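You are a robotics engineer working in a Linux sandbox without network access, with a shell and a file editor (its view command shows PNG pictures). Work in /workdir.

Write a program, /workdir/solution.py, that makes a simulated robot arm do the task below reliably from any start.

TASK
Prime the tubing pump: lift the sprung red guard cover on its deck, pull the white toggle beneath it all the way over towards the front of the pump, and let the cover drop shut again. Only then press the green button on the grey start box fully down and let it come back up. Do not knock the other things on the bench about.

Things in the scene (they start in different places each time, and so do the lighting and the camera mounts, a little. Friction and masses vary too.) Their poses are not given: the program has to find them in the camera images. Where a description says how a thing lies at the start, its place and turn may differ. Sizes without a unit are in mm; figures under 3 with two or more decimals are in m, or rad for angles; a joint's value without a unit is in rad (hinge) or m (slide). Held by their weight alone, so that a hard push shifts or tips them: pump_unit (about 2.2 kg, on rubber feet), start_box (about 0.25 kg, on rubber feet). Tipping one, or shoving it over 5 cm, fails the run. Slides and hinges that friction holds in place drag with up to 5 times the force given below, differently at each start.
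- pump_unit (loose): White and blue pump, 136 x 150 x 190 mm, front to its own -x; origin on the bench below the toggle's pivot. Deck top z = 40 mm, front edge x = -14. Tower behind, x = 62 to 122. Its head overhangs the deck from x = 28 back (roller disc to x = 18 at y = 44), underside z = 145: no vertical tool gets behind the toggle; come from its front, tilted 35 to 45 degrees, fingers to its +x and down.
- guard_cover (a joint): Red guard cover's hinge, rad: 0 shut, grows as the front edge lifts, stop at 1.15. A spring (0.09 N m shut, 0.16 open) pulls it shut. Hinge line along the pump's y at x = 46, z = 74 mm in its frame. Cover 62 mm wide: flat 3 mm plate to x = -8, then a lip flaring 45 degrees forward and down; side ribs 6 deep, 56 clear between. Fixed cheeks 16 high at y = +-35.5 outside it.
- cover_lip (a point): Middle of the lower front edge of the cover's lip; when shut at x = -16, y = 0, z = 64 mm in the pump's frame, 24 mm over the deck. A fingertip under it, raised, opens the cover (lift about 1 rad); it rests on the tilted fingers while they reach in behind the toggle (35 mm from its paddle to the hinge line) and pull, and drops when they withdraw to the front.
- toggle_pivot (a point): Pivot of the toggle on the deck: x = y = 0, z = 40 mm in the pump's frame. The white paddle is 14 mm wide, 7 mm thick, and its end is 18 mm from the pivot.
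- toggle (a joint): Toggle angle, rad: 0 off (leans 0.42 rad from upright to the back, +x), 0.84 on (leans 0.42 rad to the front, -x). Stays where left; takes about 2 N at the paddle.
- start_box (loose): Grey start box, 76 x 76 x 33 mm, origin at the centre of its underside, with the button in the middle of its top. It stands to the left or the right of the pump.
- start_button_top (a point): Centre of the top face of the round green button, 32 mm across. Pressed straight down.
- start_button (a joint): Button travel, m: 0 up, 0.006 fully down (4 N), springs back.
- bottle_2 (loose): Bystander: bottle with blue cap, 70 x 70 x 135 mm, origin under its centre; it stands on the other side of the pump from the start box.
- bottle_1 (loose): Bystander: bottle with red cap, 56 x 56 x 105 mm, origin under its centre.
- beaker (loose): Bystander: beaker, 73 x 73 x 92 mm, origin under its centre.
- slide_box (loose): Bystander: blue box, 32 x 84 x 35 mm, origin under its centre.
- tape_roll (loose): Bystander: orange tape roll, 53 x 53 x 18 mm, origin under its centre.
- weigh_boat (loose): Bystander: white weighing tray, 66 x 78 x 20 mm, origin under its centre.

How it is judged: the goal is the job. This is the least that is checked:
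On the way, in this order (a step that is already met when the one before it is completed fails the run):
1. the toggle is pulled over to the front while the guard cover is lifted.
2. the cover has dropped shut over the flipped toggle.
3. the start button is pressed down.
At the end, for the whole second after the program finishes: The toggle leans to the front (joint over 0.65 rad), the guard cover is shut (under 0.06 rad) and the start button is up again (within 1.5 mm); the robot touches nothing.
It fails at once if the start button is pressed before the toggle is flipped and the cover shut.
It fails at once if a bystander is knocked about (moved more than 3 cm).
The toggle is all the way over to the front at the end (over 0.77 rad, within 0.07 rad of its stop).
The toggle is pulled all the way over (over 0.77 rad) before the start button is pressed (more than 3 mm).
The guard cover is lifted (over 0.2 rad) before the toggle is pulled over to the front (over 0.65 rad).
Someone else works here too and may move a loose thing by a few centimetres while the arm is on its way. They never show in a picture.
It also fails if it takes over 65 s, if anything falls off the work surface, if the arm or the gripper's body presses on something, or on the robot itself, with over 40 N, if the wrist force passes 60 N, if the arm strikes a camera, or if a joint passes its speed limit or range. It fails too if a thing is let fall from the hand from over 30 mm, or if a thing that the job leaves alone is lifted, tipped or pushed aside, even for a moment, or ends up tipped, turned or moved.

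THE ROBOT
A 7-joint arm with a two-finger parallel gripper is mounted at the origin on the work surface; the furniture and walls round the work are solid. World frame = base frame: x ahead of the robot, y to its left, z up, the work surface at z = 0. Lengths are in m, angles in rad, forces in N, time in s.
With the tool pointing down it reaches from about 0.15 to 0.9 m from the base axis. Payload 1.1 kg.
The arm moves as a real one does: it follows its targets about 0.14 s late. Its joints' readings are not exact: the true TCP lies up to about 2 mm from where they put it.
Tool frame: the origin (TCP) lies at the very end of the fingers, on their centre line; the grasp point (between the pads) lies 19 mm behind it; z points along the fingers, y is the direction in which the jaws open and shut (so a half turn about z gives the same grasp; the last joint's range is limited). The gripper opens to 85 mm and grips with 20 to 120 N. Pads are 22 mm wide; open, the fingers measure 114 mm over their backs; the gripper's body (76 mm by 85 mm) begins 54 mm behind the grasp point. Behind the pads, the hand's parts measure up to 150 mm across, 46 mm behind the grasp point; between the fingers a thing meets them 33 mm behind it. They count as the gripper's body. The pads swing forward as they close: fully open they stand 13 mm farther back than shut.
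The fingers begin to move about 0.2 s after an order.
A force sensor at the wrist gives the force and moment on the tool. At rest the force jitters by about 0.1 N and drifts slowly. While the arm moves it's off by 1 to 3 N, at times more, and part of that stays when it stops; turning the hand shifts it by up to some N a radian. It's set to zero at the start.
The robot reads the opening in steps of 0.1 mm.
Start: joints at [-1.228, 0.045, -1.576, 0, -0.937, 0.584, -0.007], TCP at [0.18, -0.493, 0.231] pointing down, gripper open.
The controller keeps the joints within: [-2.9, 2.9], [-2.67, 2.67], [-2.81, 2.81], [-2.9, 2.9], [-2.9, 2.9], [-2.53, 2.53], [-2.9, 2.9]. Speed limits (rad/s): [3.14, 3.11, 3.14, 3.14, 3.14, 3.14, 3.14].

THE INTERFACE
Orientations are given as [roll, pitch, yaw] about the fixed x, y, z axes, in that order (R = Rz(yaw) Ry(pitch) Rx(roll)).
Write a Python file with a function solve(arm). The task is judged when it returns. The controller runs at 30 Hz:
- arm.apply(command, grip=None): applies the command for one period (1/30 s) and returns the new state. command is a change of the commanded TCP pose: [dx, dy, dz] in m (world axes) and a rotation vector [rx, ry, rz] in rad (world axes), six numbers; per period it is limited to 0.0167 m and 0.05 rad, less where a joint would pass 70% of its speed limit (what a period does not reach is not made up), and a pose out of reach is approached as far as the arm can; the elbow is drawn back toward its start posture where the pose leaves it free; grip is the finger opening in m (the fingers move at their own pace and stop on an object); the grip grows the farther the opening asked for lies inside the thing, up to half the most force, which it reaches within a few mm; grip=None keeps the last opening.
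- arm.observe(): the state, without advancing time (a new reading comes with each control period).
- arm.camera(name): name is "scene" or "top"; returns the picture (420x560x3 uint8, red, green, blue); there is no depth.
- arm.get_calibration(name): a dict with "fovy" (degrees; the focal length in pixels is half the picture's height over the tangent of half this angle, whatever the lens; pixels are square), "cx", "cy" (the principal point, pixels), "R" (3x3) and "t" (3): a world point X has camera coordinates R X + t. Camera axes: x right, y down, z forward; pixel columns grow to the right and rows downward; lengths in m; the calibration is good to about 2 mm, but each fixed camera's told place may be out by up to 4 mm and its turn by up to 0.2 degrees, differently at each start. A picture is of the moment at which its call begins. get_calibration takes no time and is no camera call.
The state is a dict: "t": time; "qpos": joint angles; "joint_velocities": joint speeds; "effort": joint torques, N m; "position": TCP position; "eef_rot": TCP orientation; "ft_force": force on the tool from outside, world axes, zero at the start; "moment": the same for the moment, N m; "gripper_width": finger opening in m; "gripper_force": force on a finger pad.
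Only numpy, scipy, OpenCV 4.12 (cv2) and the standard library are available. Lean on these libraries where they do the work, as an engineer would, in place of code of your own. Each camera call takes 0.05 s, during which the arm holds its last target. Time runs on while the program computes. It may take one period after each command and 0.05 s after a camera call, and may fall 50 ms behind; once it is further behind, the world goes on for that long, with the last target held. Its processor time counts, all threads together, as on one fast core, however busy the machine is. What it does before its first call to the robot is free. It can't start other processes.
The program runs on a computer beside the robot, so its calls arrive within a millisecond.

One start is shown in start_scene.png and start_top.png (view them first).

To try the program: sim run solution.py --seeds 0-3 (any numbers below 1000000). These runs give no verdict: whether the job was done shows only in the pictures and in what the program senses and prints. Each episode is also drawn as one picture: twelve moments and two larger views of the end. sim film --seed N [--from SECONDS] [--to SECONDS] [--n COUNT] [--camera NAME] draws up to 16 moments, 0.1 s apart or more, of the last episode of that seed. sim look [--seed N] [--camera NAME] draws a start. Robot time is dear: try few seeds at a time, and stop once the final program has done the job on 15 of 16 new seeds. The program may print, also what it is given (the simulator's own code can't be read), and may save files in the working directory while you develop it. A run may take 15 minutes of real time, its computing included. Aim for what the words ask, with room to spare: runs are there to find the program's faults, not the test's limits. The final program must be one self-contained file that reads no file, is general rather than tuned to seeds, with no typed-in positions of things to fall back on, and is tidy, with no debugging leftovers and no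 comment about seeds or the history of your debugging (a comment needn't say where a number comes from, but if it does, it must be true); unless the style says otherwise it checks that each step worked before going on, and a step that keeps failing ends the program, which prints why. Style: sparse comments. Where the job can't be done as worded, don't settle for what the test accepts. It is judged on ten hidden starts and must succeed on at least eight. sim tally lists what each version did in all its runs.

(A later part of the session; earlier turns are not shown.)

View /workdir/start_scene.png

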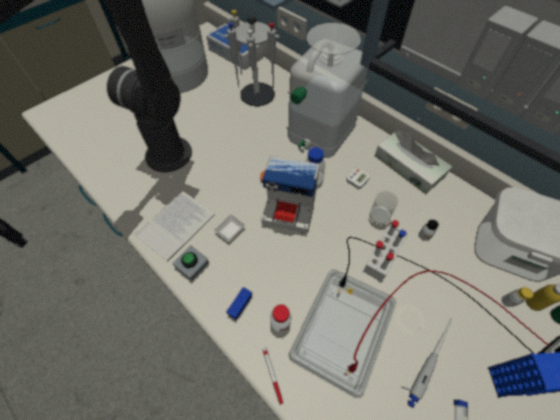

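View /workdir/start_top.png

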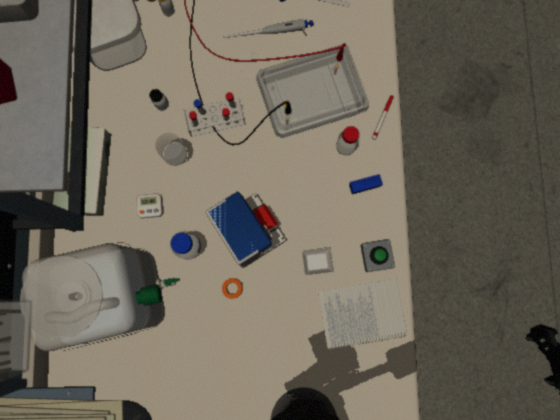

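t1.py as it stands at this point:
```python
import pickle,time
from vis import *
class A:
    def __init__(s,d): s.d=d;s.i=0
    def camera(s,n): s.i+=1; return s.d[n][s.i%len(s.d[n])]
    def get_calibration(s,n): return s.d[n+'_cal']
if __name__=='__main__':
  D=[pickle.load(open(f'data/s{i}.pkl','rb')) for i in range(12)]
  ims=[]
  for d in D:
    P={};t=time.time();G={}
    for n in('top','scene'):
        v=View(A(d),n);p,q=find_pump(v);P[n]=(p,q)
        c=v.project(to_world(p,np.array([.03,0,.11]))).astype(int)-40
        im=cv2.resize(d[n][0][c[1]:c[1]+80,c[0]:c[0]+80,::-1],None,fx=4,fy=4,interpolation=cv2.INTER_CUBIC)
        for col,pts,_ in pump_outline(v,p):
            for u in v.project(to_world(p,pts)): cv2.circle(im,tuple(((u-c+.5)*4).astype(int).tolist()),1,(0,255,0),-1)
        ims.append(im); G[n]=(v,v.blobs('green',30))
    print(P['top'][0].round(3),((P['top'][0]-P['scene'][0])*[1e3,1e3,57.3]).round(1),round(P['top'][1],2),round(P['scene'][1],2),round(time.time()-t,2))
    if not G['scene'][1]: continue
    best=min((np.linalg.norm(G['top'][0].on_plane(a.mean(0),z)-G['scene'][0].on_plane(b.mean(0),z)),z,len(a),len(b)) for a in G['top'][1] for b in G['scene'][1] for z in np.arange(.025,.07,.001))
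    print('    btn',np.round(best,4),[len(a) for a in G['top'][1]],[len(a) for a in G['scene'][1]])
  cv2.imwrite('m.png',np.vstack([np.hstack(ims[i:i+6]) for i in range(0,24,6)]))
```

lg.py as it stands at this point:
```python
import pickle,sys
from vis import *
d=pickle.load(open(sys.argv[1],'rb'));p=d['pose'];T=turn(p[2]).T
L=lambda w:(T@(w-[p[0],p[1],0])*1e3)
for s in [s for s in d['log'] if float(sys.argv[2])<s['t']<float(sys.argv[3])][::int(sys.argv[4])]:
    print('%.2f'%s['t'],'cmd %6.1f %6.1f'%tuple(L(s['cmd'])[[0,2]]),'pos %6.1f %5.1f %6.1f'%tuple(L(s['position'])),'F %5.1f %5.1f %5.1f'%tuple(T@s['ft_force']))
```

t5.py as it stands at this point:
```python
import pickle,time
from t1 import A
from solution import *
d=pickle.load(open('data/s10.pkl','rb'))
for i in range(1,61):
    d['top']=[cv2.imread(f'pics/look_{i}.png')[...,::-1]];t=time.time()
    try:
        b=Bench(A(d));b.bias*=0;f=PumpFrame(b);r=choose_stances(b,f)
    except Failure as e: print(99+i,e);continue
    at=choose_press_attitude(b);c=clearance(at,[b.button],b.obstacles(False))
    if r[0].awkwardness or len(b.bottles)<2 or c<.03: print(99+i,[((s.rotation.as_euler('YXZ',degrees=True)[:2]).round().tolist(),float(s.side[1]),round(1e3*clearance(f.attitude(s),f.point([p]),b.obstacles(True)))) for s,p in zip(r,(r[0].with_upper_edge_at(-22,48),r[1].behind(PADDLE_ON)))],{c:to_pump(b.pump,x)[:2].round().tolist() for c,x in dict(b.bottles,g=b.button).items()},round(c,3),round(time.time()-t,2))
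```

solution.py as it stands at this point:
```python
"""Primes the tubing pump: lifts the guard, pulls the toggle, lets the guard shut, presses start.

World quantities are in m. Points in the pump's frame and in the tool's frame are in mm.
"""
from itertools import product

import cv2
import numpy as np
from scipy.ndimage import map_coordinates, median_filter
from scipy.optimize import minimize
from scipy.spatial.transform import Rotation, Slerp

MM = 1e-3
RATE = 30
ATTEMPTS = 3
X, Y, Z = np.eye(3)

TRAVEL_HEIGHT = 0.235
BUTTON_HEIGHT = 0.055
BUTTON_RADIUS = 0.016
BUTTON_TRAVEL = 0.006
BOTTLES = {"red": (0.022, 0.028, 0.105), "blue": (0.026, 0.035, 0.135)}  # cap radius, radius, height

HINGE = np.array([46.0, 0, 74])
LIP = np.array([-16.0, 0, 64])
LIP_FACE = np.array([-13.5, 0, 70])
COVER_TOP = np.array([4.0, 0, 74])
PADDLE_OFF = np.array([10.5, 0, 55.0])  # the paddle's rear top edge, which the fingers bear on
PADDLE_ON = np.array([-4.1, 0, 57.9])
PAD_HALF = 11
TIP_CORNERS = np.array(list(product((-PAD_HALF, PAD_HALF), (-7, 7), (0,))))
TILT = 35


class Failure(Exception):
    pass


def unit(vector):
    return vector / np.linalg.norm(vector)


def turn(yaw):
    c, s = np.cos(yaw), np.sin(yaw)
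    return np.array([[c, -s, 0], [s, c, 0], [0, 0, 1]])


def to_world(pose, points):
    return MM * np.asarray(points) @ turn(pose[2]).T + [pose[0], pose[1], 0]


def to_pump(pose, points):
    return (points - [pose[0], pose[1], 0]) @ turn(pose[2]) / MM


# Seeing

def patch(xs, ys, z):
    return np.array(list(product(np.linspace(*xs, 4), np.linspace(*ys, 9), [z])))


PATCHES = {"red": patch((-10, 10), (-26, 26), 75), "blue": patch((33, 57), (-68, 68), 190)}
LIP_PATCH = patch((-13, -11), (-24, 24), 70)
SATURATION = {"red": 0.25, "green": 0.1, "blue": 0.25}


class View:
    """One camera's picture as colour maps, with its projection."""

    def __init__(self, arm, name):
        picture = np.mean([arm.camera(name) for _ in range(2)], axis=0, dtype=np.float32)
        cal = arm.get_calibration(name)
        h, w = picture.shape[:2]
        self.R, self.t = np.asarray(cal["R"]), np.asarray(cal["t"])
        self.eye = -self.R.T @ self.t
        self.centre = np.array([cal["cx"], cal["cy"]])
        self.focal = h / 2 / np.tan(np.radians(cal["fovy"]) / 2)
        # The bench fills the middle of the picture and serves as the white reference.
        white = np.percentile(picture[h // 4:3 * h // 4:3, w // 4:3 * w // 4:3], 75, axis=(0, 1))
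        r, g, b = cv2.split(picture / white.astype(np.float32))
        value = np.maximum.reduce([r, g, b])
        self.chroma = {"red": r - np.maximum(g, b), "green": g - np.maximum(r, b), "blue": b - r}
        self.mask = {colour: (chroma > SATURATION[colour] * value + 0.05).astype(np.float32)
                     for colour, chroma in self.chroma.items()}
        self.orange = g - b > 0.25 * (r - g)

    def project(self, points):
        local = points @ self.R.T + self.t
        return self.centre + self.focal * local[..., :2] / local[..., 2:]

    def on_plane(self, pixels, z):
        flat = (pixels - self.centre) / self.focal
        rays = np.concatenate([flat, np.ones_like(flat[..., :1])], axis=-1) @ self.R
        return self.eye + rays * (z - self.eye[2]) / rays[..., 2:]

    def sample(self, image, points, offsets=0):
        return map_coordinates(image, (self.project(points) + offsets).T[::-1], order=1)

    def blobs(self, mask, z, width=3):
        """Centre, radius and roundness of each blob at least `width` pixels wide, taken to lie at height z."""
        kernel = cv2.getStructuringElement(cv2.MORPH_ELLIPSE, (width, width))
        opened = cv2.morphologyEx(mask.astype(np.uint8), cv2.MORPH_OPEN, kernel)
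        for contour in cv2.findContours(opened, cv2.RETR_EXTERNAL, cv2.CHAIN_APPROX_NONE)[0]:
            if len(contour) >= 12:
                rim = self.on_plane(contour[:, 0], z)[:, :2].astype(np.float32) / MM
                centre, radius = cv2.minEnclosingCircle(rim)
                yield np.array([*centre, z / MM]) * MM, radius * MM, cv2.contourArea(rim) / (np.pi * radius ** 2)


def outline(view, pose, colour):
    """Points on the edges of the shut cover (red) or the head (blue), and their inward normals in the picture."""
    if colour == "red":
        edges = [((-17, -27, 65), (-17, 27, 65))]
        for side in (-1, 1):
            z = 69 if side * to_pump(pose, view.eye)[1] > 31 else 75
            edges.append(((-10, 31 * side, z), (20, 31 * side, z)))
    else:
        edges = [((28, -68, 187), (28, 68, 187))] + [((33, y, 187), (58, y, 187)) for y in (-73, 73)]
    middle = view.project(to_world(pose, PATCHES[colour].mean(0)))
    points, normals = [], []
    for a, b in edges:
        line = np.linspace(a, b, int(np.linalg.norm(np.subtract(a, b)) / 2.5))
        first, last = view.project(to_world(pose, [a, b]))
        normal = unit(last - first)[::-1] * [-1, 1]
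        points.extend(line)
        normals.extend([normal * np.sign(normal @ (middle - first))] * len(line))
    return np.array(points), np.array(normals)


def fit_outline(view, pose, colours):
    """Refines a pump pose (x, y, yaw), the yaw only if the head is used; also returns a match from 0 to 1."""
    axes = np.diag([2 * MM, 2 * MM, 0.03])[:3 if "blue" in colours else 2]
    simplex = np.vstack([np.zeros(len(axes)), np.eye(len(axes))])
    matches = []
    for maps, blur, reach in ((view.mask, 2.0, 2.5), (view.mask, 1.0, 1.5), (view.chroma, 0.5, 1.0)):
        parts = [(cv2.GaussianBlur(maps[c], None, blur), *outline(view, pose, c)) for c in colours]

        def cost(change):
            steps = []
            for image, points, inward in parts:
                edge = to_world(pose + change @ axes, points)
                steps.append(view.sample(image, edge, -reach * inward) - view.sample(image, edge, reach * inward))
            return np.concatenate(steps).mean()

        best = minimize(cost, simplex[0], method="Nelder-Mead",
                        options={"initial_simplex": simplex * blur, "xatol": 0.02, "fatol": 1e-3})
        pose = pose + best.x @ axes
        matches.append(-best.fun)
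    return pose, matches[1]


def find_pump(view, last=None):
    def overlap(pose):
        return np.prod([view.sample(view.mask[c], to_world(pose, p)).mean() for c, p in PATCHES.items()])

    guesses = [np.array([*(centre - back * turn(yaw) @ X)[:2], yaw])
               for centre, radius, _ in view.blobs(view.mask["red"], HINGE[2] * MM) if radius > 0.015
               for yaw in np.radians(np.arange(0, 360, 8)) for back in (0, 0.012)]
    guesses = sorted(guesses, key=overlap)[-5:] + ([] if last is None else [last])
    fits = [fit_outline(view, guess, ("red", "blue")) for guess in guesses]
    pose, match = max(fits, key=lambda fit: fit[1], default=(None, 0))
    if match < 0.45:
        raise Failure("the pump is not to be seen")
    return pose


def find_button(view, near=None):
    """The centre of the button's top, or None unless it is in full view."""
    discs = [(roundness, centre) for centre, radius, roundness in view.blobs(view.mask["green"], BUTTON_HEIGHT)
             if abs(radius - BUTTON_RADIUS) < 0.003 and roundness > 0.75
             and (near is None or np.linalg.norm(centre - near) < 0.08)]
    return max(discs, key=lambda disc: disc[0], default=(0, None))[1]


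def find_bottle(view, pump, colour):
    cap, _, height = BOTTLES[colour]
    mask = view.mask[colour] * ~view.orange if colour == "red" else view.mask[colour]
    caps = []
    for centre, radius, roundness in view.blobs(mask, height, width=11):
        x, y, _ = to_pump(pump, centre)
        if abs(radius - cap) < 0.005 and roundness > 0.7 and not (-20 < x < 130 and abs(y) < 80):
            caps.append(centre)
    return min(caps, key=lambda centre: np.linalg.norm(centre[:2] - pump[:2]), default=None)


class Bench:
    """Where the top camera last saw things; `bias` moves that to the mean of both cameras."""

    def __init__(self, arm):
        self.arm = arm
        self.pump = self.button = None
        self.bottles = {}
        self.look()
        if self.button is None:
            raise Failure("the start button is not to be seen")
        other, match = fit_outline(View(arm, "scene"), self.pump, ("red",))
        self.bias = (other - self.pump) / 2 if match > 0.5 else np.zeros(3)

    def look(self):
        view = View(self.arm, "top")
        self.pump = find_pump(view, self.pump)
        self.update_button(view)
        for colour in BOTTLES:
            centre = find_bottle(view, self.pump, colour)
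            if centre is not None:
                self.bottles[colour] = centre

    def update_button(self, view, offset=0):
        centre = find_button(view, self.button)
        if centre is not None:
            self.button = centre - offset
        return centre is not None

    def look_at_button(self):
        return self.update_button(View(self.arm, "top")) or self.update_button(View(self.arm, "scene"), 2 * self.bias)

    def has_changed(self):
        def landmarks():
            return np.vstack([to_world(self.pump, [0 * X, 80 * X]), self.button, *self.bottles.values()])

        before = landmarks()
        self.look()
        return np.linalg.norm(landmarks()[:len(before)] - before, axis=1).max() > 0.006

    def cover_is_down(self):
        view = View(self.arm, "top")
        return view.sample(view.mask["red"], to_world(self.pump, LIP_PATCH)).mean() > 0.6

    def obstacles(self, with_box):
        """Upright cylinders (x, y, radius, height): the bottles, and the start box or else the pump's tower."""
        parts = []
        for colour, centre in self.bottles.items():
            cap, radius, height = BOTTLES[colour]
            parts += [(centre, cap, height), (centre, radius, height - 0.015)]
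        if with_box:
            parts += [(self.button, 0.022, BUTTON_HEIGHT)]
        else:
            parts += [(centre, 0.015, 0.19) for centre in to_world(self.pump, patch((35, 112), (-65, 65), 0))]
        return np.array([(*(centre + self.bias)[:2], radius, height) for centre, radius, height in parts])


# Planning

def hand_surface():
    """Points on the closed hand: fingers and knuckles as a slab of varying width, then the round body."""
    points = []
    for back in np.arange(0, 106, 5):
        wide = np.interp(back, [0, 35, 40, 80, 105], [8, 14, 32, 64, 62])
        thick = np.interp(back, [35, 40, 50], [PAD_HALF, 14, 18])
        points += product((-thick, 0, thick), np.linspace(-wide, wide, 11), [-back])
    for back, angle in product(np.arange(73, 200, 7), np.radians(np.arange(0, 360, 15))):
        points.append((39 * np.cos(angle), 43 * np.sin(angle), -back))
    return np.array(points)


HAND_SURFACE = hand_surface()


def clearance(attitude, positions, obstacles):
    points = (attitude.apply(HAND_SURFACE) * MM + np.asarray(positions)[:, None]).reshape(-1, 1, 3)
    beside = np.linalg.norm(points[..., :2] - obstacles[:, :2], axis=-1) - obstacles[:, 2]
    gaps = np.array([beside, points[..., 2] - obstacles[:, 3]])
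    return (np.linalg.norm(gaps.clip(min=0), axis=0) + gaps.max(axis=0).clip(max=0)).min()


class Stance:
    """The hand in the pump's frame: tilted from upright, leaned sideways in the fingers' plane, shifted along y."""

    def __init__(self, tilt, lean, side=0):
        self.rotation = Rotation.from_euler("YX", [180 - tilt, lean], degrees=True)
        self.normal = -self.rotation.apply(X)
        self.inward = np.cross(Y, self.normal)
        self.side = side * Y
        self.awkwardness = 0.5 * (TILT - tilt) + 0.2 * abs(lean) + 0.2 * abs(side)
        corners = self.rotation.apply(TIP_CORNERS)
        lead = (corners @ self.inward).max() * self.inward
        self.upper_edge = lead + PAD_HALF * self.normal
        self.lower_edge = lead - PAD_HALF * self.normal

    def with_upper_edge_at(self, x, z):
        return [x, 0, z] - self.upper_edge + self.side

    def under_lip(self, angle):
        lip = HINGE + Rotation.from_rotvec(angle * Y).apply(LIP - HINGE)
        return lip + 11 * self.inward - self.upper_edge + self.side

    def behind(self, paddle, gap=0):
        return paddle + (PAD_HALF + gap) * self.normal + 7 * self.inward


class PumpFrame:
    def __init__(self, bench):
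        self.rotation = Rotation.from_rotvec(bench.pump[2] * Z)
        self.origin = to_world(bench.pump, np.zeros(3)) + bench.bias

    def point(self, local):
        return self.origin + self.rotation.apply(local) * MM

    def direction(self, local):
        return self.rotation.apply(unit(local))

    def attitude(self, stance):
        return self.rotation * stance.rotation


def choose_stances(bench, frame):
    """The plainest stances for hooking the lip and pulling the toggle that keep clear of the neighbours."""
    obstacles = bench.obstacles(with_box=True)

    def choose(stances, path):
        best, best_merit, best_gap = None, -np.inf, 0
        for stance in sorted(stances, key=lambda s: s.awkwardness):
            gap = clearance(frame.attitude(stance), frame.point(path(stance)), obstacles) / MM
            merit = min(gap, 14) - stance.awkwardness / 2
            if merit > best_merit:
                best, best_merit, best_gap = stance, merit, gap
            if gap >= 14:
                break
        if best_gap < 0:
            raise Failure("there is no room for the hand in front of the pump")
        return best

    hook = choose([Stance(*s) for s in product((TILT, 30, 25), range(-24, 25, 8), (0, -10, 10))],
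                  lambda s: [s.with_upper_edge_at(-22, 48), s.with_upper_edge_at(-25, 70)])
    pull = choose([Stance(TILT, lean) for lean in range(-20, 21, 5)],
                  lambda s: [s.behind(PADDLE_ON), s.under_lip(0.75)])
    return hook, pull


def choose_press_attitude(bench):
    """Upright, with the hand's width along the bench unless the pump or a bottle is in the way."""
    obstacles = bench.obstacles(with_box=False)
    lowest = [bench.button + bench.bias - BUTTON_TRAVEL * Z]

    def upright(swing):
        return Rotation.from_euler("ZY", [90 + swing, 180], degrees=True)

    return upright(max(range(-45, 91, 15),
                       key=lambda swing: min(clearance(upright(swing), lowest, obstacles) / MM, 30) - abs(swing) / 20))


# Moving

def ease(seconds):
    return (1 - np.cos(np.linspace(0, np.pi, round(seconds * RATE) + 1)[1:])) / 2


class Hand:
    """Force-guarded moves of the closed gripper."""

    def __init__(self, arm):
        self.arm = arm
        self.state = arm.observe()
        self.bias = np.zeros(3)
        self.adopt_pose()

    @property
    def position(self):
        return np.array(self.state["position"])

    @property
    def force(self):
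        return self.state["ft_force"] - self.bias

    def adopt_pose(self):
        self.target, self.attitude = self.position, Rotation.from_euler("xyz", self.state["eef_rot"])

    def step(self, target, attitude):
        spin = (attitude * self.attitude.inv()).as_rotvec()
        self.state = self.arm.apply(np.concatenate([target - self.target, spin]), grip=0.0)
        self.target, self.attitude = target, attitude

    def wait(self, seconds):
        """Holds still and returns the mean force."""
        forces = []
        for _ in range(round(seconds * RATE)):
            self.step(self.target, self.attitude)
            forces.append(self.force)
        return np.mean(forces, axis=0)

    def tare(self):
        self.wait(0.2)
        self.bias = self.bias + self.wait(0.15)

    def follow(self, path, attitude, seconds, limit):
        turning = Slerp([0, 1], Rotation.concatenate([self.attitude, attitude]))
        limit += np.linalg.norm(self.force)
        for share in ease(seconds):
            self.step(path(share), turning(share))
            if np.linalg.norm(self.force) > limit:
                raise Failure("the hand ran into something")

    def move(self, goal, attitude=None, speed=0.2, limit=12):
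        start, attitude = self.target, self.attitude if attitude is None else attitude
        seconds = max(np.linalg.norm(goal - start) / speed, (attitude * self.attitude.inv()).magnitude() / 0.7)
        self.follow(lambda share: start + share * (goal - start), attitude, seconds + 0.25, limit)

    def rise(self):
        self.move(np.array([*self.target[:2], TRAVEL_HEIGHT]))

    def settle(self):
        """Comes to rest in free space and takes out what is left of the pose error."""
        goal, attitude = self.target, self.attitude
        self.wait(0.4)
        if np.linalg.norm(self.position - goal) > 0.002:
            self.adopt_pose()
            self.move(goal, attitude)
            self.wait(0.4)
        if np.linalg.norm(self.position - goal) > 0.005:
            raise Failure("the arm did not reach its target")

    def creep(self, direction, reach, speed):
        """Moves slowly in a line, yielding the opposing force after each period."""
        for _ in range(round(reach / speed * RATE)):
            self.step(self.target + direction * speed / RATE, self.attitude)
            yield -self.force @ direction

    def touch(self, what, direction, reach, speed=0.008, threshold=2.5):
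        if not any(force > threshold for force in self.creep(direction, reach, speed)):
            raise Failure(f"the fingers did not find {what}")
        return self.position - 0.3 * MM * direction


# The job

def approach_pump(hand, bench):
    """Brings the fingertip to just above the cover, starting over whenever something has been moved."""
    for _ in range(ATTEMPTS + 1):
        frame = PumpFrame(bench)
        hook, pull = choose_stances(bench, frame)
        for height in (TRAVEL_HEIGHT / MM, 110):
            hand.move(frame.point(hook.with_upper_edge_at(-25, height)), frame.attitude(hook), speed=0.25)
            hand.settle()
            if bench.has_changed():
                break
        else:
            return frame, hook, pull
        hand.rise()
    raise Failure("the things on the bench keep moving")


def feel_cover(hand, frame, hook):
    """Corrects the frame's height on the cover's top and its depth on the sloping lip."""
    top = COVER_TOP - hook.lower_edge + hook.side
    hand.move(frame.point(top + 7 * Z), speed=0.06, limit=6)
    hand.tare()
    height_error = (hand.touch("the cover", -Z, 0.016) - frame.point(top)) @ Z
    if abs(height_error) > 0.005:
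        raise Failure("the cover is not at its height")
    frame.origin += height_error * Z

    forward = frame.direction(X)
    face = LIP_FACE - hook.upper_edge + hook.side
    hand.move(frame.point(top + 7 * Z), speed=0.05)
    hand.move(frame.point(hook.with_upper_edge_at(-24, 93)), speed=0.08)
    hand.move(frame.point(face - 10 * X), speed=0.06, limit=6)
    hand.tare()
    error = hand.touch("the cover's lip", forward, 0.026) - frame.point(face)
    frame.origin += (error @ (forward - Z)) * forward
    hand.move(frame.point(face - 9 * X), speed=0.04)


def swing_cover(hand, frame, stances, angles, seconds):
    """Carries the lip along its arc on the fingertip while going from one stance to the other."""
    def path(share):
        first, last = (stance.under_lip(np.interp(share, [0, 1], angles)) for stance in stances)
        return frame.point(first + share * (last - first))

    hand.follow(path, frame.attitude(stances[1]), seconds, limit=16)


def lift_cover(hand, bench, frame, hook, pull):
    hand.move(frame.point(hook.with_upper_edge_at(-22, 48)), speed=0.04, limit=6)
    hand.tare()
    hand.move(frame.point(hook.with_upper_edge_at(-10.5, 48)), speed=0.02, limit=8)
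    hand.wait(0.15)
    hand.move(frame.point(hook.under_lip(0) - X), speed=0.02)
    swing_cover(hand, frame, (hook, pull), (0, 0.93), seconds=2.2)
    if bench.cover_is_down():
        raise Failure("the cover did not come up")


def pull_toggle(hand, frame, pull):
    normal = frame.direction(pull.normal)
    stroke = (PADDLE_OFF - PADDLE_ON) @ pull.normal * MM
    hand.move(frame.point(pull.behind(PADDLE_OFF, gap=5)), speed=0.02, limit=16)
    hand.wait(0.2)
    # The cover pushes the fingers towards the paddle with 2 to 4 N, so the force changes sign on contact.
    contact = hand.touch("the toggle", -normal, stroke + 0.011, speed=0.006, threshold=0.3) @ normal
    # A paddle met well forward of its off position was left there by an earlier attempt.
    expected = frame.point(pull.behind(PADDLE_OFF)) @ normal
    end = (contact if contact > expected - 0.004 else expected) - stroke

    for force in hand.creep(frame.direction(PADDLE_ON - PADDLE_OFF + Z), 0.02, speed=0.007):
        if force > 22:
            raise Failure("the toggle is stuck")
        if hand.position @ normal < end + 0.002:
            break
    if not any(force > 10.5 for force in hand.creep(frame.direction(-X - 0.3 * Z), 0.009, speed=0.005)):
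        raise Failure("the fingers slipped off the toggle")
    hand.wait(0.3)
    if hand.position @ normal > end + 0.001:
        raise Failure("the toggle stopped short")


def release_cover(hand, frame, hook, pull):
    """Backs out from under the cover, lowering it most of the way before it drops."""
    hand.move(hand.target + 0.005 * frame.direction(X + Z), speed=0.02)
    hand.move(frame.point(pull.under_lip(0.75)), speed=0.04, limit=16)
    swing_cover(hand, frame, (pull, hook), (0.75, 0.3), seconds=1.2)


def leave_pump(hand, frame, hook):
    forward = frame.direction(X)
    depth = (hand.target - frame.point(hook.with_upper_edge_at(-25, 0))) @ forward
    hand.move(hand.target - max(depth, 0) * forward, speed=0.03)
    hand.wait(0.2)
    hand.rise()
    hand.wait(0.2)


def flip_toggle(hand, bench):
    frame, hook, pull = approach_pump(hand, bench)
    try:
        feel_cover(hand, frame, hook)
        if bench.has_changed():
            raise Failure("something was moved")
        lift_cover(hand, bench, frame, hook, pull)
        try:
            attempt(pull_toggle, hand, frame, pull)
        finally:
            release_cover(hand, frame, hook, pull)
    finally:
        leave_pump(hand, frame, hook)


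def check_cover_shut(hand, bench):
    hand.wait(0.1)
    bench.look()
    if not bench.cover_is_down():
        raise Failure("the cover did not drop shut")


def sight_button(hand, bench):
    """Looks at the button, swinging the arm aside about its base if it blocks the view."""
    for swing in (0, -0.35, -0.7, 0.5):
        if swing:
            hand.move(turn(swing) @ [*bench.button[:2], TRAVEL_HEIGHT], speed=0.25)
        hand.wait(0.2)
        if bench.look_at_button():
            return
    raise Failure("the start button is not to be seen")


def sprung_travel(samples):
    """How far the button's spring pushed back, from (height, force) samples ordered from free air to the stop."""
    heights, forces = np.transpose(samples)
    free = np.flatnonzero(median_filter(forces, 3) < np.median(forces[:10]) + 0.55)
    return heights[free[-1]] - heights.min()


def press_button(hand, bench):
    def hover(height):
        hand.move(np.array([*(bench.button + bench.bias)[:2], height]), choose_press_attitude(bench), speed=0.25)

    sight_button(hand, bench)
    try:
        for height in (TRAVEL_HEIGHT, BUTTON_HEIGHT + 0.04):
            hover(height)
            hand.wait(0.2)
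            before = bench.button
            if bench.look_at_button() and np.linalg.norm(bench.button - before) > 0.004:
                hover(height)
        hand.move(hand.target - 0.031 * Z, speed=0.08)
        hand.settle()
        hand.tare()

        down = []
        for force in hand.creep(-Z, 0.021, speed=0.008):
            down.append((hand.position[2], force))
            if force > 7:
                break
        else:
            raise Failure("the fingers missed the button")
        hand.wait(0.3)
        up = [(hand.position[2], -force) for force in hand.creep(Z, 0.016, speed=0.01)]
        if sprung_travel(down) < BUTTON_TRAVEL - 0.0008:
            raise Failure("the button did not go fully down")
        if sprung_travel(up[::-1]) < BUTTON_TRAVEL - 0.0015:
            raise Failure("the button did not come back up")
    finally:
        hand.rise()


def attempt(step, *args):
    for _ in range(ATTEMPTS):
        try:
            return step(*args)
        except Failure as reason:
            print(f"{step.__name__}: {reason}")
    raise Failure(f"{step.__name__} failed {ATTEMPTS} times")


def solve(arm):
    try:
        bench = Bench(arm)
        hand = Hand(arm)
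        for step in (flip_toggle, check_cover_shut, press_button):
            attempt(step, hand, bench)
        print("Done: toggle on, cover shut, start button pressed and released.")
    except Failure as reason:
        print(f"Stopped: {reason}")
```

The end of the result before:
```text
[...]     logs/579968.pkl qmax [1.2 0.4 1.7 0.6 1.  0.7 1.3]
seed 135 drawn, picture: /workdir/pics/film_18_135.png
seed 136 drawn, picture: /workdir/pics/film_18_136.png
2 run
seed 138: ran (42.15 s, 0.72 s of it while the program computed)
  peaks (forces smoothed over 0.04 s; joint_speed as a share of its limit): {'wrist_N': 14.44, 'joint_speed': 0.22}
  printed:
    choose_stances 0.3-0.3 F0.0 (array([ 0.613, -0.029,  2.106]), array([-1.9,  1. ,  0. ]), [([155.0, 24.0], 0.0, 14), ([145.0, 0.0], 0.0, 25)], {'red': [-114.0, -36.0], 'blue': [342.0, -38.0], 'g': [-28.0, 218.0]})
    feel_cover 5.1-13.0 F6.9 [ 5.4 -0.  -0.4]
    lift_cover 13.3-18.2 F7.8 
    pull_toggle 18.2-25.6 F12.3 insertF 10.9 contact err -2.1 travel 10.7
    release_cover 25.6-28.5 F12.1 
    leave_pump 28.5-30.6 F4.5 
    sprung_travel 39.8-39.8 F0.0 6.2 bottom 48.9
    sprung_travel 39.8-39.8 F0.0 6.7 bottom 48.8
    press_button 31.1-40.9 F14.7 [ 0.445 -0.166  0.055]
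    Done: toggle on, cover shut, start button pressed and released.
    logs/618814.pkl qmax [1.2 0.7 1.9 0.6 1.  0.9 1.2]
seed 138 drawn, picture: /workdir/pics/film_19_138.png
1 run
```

```bash
cd /workdir; cat > chk.py <<'E'
import pickle,sys
from t1 import A
from solution import *
rows=[]
for f in sys.argv[1:]:
    d=pickle.load(open(f,'rb'));V=lambda n,p:View(A({n:[p],n+'_cal':d['cal'][n]}),n)
    tr={};pump=None
    for t,n,p in d['pics']:
        if n!='top':continue
        v=V(n,p)
        try:
            q=find_pump(v,pump)
            if fit_outline(v,q,('red','blue'))[1]>.68 or pump is None: pump=q;tr.setdefault('pump',[]).append((t,q[:2]))
        except Failure:pass
        for k,c in(('red',find_bottle(v,pump,'red')),('blue',find_bottle(v,pump,'blue')),('btn',find_button(v))):
            if c is not None: tr.setdefault(k,[]).append((t,c[:2]))
    print(f,{k:'%.1fmm@%.0fs'%(np.linalg.norm(x[-1][1]-x[0][1])*1e3,x[-1][0])+''.join(' JUMP %.1f-%.1f'%(a[0],b[0]) for a,b in zip(x,x[1:]) if np.linalg.norm(a[1]-b[1])>.006) for k,x in tr.items()})
    r=[]
    for n in('top','scene'):
        P=[p[90:350,120:440,::-1] for t,m,p in d['pics'] if m==n];r.append(np.clip(128+2*(P[-1].astype(int)-P[0]),0,255).astype(np.uint8))
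        if n=='top': r.insert(0,P[0])
    rows.append(np.hstack(r))
if len(rows)%2: rows.append(rows[0]*0)
cv2.imwrite('m.png',np.vstack([np.hstack(rows[i:i+2]) for i in range(0,len(rows),2)]))
E
python3 chk.py logs/{641058,579968,618814}.pkl; python3 lg.py logs/579968.pkl 26.8 29.4 3;  python3 lg.py logs/618814.pkl 13.3 18.2 5
```

View /workdir/m.png

View /workdir/pics/film_18_135.png

```text
logs/641058.pkl {'pump': '0.2mm@35s', 'red': '2.3mm@35s', 'blue': '0.0mm@35s', 'btn': '0.7mm@31s'}
logs/579968.pkl {'pump': '0.0mm@33s', 'red': '1.4mm@33s', 'blue': '0.3mm@33s', 'btn': '0.0mm@0s'}
logs/618814.pkl {'pump': '0.1mm@34s', 'red': '0.0mm@34s', 'blue': '0.3mm@34s', 'btn': '0.4mm@18s'}
26.82 cmd  -19.3   72.0 pos  -19.7  -2.0   78.7 F  -6.4   1.3  -0.2
26.92 cmd  -19.8   69.8 pos  -20.9  -2.0   75.1 F  -6.2   1.1  -0.3
27.02 cmd  -20.1   68.4 pos  -21.6  -1.9   72.6 F  -6.1   0.8  -0.4
27.12 cmd  -20.2   68.0 pos  -22.0  -1.9   70.9 F  -6.1   0.9  -0.6
27.22 cmd  -20.9   68.0 pos  -22.2  -1.9   70.1 F  -6.0   0.9  -0.7
27.32 cmd  -22.7   68.0 pos  -22.3  -1.9   69.9 F  -5.4   0.6  -0.7
27.42 cmd  -25.4   68.0 pos  -22.4  -1.8   69.7 F  -3.4  -0.2  -1.0
27.52 cmd  -28.4   68.0 pos  -23.7  -1.8   69.2 F  -0.2   0.3  -1.2
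27.62 cmd  -31.2   68.0 pos  -26.6  -1.5   68.6 F  -0.5   0.1  -1.3
27.72 cmd  -33.4   68.0 pos  -29.5  -0.5   68.1 F   0.3   0.0   0.2
27.82 cmd  -34.5   68.0 pos  -32.1   0.6   67.7 F   0.1  -0.1   0.0
27.92 cmd  -34.5   68.0 pos  -33.9   0.7   67.7 F   0.2  -0.1  -0.0
28.02 cmd  -34.5   68.0 pos  -34.5   0.2   68.1 F   0.0   0.1  -0.1
28.12 cmd  -34.5   69.5 pos  -34.6  -0.0   68.4 F   0.0  -0.0  -0.0
28.22 cmd  -34.5   77.2 pos  -34.6   0.4   68.9 F   0.2   0.1  -0.2
28.32 cmd  -34.5   91.0 pos  -34.3   1.7   72.6 F   0.9   0.8  -1.0
28.42 cmd  -34.5  109.7 pos  -34.4   1.4   84.7 F   0.4  -0.1   0.6
28.52 cmd  -34.5  131.8 pos  -34.7   0.4  103.4 F   0.3   0.1  -0.2
28.62 cmd  -34.5  155.5 pos  -34.8  -0.3  125.6 F  -0.7   0.0   0.3
28.72 cmd  -34.5  178.8 pos  -34.9  -0.7  149.3 F   0.3   0.6   0.1
28.82 cmd  -34.5  199.9 pos  -34.9  -0.8  172.9 F   1.0  -1.0  -0.7
28.92 cmd  -34.5  217.1 pos  -34.9  -0.9  194.6 F   0.7  -1.0  -0.2
29.02 cmd  -34.5  229.0 pos  -34.9  -0.9  212.8 F  -0.2  -0.1   0.0
29.12 cmd  -34.5  234.6 pos  -34.9  -0.8  226.0 F   0.3  -0.4   0.9
29.22 cmd  -34.5  235.0 pos  -34.9  -0.7  233.3 F  -0.4  -0.6   0.6
29.32 cmd  -34.5  235.0 pos  -34.9  -0.4  235.1 F  -0.1   0.2   0.3
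13.32 cmd  -33.7   67.5 pos  -32.8  -0.1   68.5 F   0.0   0.3   0.2
13.48 cmd  -33.6   64.3 pos  -33.3   0.1   68.0 F  -0.1   0.1   0.5
13.65 cmd  -33.5   58.0 pos  -33.8   0.1   64.8 F  -0.5  -0.1   0.5
13.82 cmd  -33.3   51.0 pos  -35.7  -0.1   58.5 F  -0.9  -0.2   0.2
13.98 cmd  -33.2   46.4 pos  -34.6   0.7   50.8 F  -0.2   0.2   0.2
14.15 cmd  -33.2   45.5 pos  -34.0   0.6   46.8 F  -0.2   0.3   0.2
14.32 cmd  -33.2   45.5 pos  -34.0   0.4   46.3 F  -0.2   0.2   0.2
14.48 cmd  -33.0   45.5 pos  -34.0   0.3   46.3 F  -0.0   0.1   0.2
14.65 cmd  -31.1   45.5 pos  -33.6   0.5   45.8 F  -0.0   0.2   0.4
14.82 cmd  -27.8   45.5 pos  -31.0   1.1   43.8 F  -0.6   0.4   0.1
14.98 cmd  -24.3   45.5 pos  -27.5   0.6   44.2 F  -0.7   0.7   0.3
15.15 cmd  -22.1   45.5 pos  -24.8  -0.0   45.6 F  -0.1   0.5   0.1
15.32 cmd  -21.7   45.5 pos  -23.5  -0.2   46.0 F  -2.2   0.7  -0.5
15.48 cmd  -21.8   46.0 pos  -23.4  -0.1   46.1 F  -3.2   0.4  -1.1
15.65 cmd  -22.5   48.3 pos  -23.4  -0.1   46.5 F  -5.2   0.7  -2.2
15.82 cmd  -23.3   50.8 pos  -23.4  -0.2   47.9 F  -6.3   1.8  -2.5
15.98 cmd  -22.5   51.6 pos  -23.2  -0.3   49.3 F  -6.1   2.2  -2.1
16.15 cmd  -22.6   52.7 pos  -23.1  -0.2   50.3 F  -6.3   2.0  -2.5
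16.32 cmd  -22.8   55.2 pos  -23.9  -0.2   54.0 F  -6.5   3.0  -2.2
16.48 cmd  -22.8   59.1 pos  -23.6   0.1   58.3 F  -4.5   3.5  -1.7
16.65 cmd  -22.4   64.2 pos  -23.0   0.2   62.3 F  -4.4   2.6  -1.4
16.82 cmd  -21.3   70.0 pos  -21.8   0.2   67.6 F  -3.7   2.6  -1.2
16.98 cmd  -19.5   76.3 pos  -20.3   0.0   72.9 F  -2.3   1.6  -1.8
17.15 cmd  -16.9   82.5 pos  -18.1  -0.1   78.7 F  -2.2   1.9  -2.0
17.32 cmd  -13.7   88.2 pos  -15.3  -0.1   84.8 F  -1.8   1.5  -2.0
17.48 cmd  -10.2   93.1 pos  -12.5  -0.1   90.2 F  -1.3   1.0  -1.8
17.65 cmd   -6.9   97.0 pos   -9.5   0.0   94.6 F  -2.2   1.7  -1.3
17.82 cmd   -4.2   99.8 pos   -6.6   0.1   98.2 F  -2.1   2.2  -1.6
17.98 cmd   -2.4  101.5 pos   -4.2   0.1  100.8 F  -2.4   1.7  -1.9
18.15 cmd   -1.8  102.0 pos   -2.7   0.1  102.2 F  -2.3   1.8  -1.8
```

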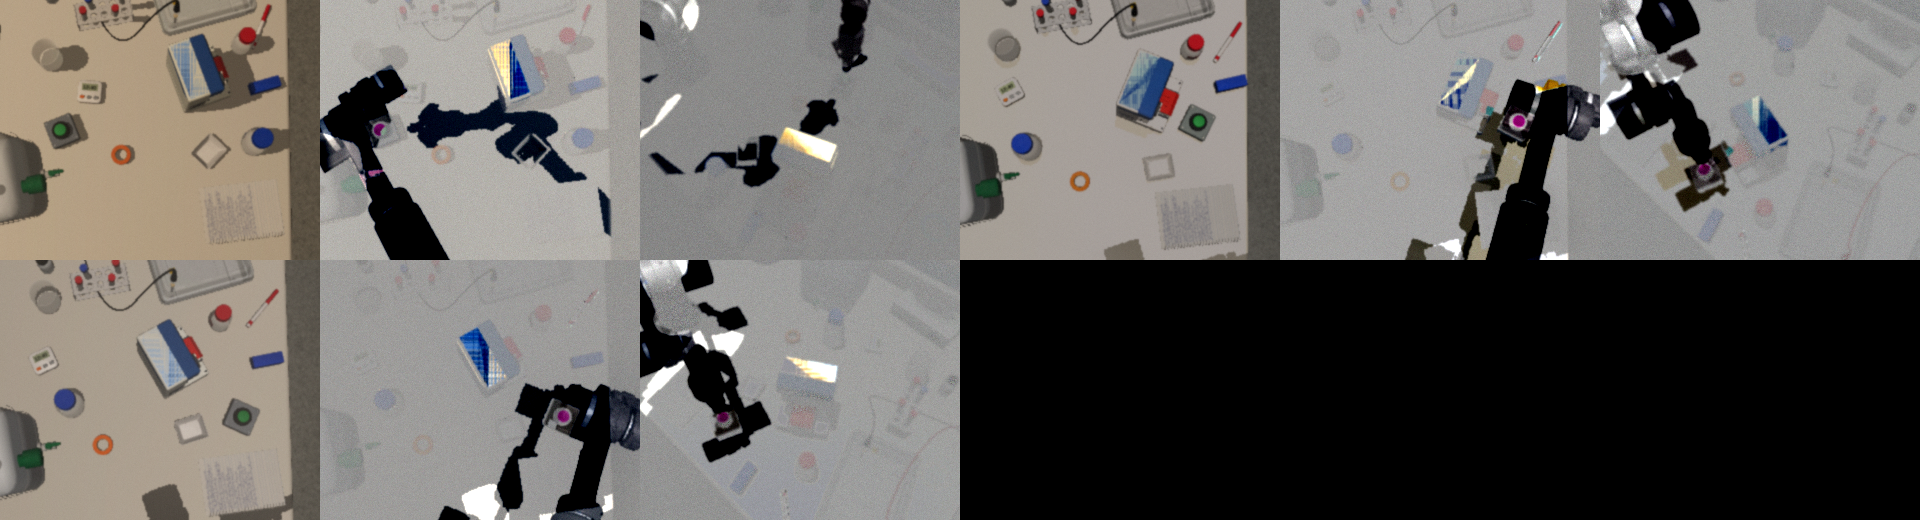

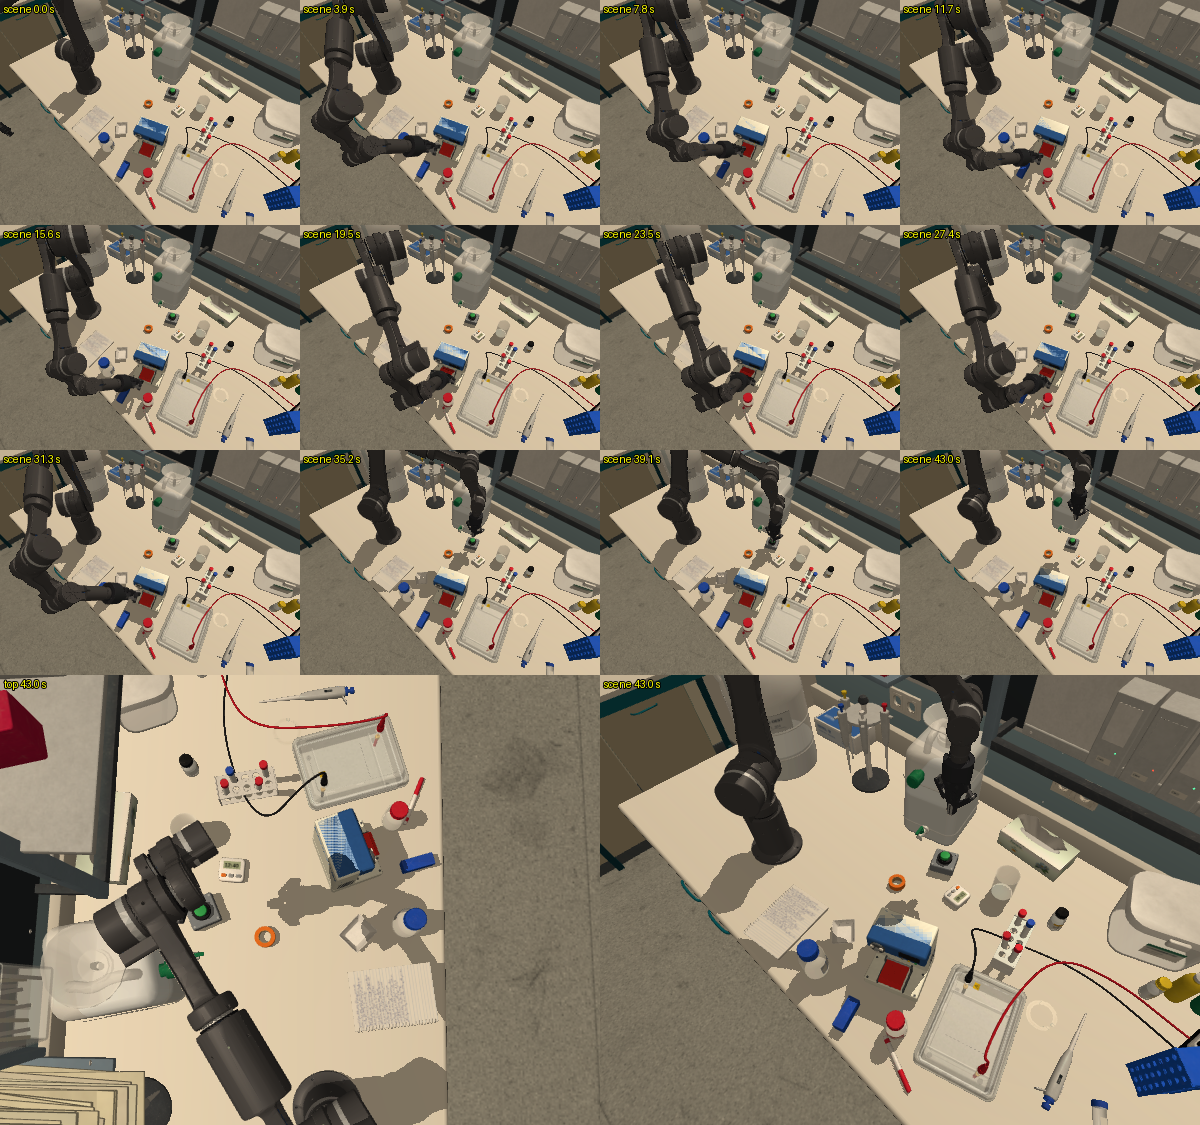

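```bash
cd /workdir; python3 - <<'E'
s=open('solution.py').read()
def R(a,b):
    global s
    assert s.count(a)==1,a
    s=s.replace(a,b)
R("[-13.5, 0, 70]","[-13.0, 0, 70]")
R('''    hand.move(frame.point(hook.with_upper_edge_at(-22, 48)), speed=0.04, limit=6)
''','''    front, under = hook.with_upper_edge_at(-22, 48), hook.under_lip(0) - X
    hand.move(frame.point(front), speed=0.04, limit=6)
''')
R("hook.with_upper_edge_at(-10.5, 48)), speed=0.02, limit=8","[*under[:2], front[2]]), speed=0.02, limit=8")
R("frame.point(hook.under_lip(0) - X)","frame.point(under)")
R("patch((-10, 10), (-26, 26), 75)","patch((-13, 8), (-26, 26), 73)")
R("for back in (0, 0.012)","for back in (-0.008, 0, 0.008)")
R("abs(radius - BUTTON_RADIUS) < 0.003","-0.003 < radius - BUTTON_RADIUS < 0.005")
R(".max() > 0.006",".max() > 0.008")
open('solution.py','w').write(s)
E
python3 t5.py | cut -c1-90; cat solution.py dbg.py > x.py; sim run x.py --seeds 200-205 > o.txt; grep -v -e peaks -e leave_ -e release_ o.txt; python3 chk.py $(grep -o 'logs/[0-9]*.pkl' o.txt)
```

View /workdir/m.png

```text
122 [([145.0, 0.0], 10.0, 12), ([145.0, 5.0], 0.0, 19)] {'red': [-72.0, -88.0], 'blue': [-
134 [([145.0, 0.0], 0.0, 100), ([145.0, 0.0], 0.0, 140)] {'red': [-249.0, -227.0], 'blue':
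135 [([150.0, 24.0], 10.0, 15), ([145.0, 0.0], 0.0, 17)] {'red': [-96.0, -48.0], 'blue': [
136 [([145.0, -8.0], 0.0, 14), ([145.0, 0.0], 0.0, 42)] {'red': [-9.0, -166.0], 'blue': [3
138 [([155.0, 24.0], 0.0, 14), ([145.0, 0.0], 0.0, 25)] {'red': [-114.0, -37.0], 'blue': [
142 [([145.0, 8.0], 0.0, 25), ([145.0, 0.0], 0.0, 21)] {'red': [-77.0, -97.0], 'blue': [-1
145 [([145.0, 24.0], 0.0, 20), ([145.0, 0.0], 0.0, 21)] {'red': [-93.0, -67.0], 'blue': [3
151 [([145.0, 16.0], 0.0, 23), ([145.0, 5.0], 0.0, 16)] {'red': [-116.0, -232.0], 'blue': 
seed 200: ran (42.23 s, 0.82 s of it while the program computed)
  printed:
    choose_stances 0.4-0.4 F0.0 (array([0.556, 0.163, 1.988]), array([0.9, 1.5, 0. ]), [([145.0, 0.0], 0.0, 151), ([145.0, 0.0], 0.0, 162)], {'red': [-325.0, -36.0], 'blue': [-305.0, 271.0], 'g': [149.0, 137.0]})
    feel_cover 5.6-12.8 F6.4 [2.5 0.  0.1]
    lift_cover 13.1-18.1 F7.5 
    pull_toggle 18.1-25.1 F12.4 insertF 12.0 contact err -0.7 travel 10.7
    sprung_travel 39.8-39.8 F0.0 6.4 bottom 48.9
    sprung_travel 39.8-39.8 F0.0 6.4 bottom 48.8
    press_button 30.8-40.9 F15.5 [0.375 0.237 0.055]
    Done: toggle on, cover shut, start button pressed and released.
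    logs/502147.pkl qmax [1.2 0.6 2.  0.5 1.1 0.8 1.1]
seed 201: ran (41.05 s, 0.88 s of it while the program computed)
  printed:
    choose_stances 0.4-0.4 F0.0 (array([0.547, 0.068, 1.601]), array([ 0.2, -0.3,  0. ]), [([145.0, 0.0], 0.0, 93), ([145.0, 0.0], 0.0, 132)], {'red': [-208.0, -118.0], 'blue': [-253.0, 97.0], 'g': [200.0, 18.0]})
    feel_cover 5.3-12.2 F7.4 [ 0.4 -0.   0.2]
    lift_cover 12.5-17.5 F6.2 
    pull_toggle 17.5-24.5 F14.3 insertF 10.0 contact err -0.5 travel 11.0
    sprung_travel 38.6-38.6 F0.0 6.3 bottom 48.8
    sprung_travel 38.6-38.6 F0.0 6.8 bottom 48.7
    press_button 30.2-39.8 F12.9 [0.523 0.267 0.055]
    Done: toggle on, cover shut, start button pressed and released.
    logs/508208.pkl qmax [1.2 0.4 1.7 0.6 1.1 0.7 2. ]
seed 202: ran (41.89 s, 0.92 s of it while the program computed)
  printed:
    choose_stances 0.4-0.4 F0.0 (array([0.61 , 0.059, 1.625]), array([-1.2, -1.2,  0. ]), [([145.0, 0.0], 0.0, 50), ([145.0, 0.0], 0.0, 89)], {'red': [-187.0, -59.0], 'blue': [212.0, 122.0], 'g': [-219.0, 163.0]})
    feel_cover 5.5-12.8 F7.6 [ 3.3 -0.   0. ]
    lift_cover 13.1-18.0 F7.5 
    pull_toggle 18.0-25.2 F13.3 insertF 11.1 contact err -0.2 travel 11.2
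    sprung_travel 39.5-39.5 F0.0 6.2 bottom 48.9
    sprung_travel 39.5-39.5 F0.0 6.6 bottom 48.8
    press_button 30.8-40.6 F13.6 [ 0.464 -0.168  0.055]
    Done: toggle on, cover shut, start button pressed and released.
    logs/549432.pkl qmax [1.2 0.5 1.9 0.6 1.  0.7 1.2]
seed 203: ran (41.48 s, 0.88 s of it while the program computed)
  printed:
    choose_stances 0.4-0.4 F0.0 (array([ 0.488, -0.033,  1.451]), array([ 3.5, -3.2,  0. ]), [([145.0, 0.0], 0.0, 24), ([145.0, 0.0], 0.0, 65)], {'red': [-134.0, -271.0], 'blue': [-195.0, 23.0], 'g': [351.0, 3.0]})
    feel_cover 4.8-11.6 F8.1 [-0.6  0.   0.2]
    lift_cover 11.9-16.8 F6.7 
    pull_toggle 16.8-24.1 F15.0 insertF 9.2 contact err -0.5 travel 10.9
    sprung_travel 39.1-39.1 F0.0 6.4 bottom 48.7
    sprung_travel 39.1-39.1 F0.0 6.6 bottom 48.7
    press_button 29.8-40.2 F11.9 [0.532 0.31  0.055]
    Done: toggle on, cover shut, start button pressed and released.
    logs/698412.pkl qmax [1.2 0.4 1.8 0.6 1.1 0.7 2.1]
seed 204: ran (42.41 s, 0.78 s of it while the program computed)
  printed:
    choose_stances 0.4-0.4 F0.0 (array([0.632, 0.118, 1.739]), array([-0.8,  1.2,  0. ]), [([145.0, 0.0], 0.0, 144), ([145.0, 0.0], 0.0, 177)], {'red': [-333.0, -7.0], 'blue': [-269.0, 157.0], 'g': [174.0, 237.0]})
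    feel_cover 5.6-12.9 F7.0 [ 3.3 -0.   0. ]
    lift_cover 13.2-18.2 F7.4 
    pull_toggle 18.2-25.3 F13.5 insertF 10.4 contact err -0.4 travel 10.9
    sprung_travel 40.0-40.0 F0.0 6.2 bottom 48.9
    sprung_travel 40.0-40.0 F0.0 6.8 bottom 48.8
    press_button 30.9-41.1 F15.3 [0.374 0.246 0.055]
    Done: toggle on, cover shut, start button pressed and released.
    logs/717414.pkl qmax [1.2 0.6 2.  0.6 1.  0.8 2.2]
seed 205: ran (41.13 s, 0.79 s of it while the program computed)
  printed:
    choose_stances 0.3-0.3 F0.0 (array([ 0.512, -0.016,  1.351]), array([-1.1,  0.6,  0. ]), [([145.0, -24.0], 0.0, 14), ([145.0, 0.0], 0.0, 35)], {'red': [-42.0, -167.0], 'blue': [-160.0, 14.0], 'g': [204.0, -14.0]})
    feel_cover 4.8-12.0 F5.6 [ 1.2  0.  -0.4]
    lift_cover 12.2-17.2 F8.2 
    pull_toggle 17.2-24.2 F15.1 insertF 11.6 contact err -0.6 travel 10.6
    sprung_travel 38.7-38.7 F0.0 6.3 bottom 48.7
    sprung_travel 38.7-38.7 F0.0 6.7 bottom 48.7
    press_button 29.8-39.8 F12.5 [0.573 0.177 0.055]
    Done: toggle on, cover shut, start button pressed and released.
    logs/942741.pkl qmax [1.2 0.6 1.9 0.6 1.1 0.9 1.9]
seed 200 drawn, picture: /workdir/pics/film_25_200.png
seed 201 drawn, picture: /workdir/pics/film_25_201.png
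seed 202 drawn, picture: /workdir/pics/film_25_202.png
seed 203 drawn, picture: /workdir/pics/film_25_203.png
seed 204 drawn, picture: /workdir/pics/film_25_204.png
seed 205 drawn, picture: /workdir/pics/film_25_205.png
6 run
logs/502147.pkl {'pump': '0.1mm@34s', 'red': '0.0mm@34s', 'blue': '0.1mm@34s', 'btn': '0.1mm@31s'}
logs/508208.pkl {'pump': '0.0mm@33s', 'red': '0.0mm@33s', 'blue': '1.3mm@33s', 'btn': '0.3mm@32s'}
logs/549432.pkl {'pump': '0.0mm@34s', 'red': '0.0mm@34s', 'blue': '0.0mm@34s', 'btn': '0.0mm@33s'}
logs/698412.pkl {'pump': '0.4mm@33s', 'red': '0.0mm@33s', 'blue': '1.2mm@33s', 'btn': '0.3mm@32s'}
logs/717414.pkl {'pump': '0.1mm@34s', 'red': '0.0mm@34s', 'blue': '0.0mm@34s', 'btn': '0.2mm@31s'}
logs/942741.pkl {'pump': '0.5mm@33s', 'red': '1.8mm@33s', 'blue': '0.4mm@33s', 'btn': '0.1mm@30s'}
```

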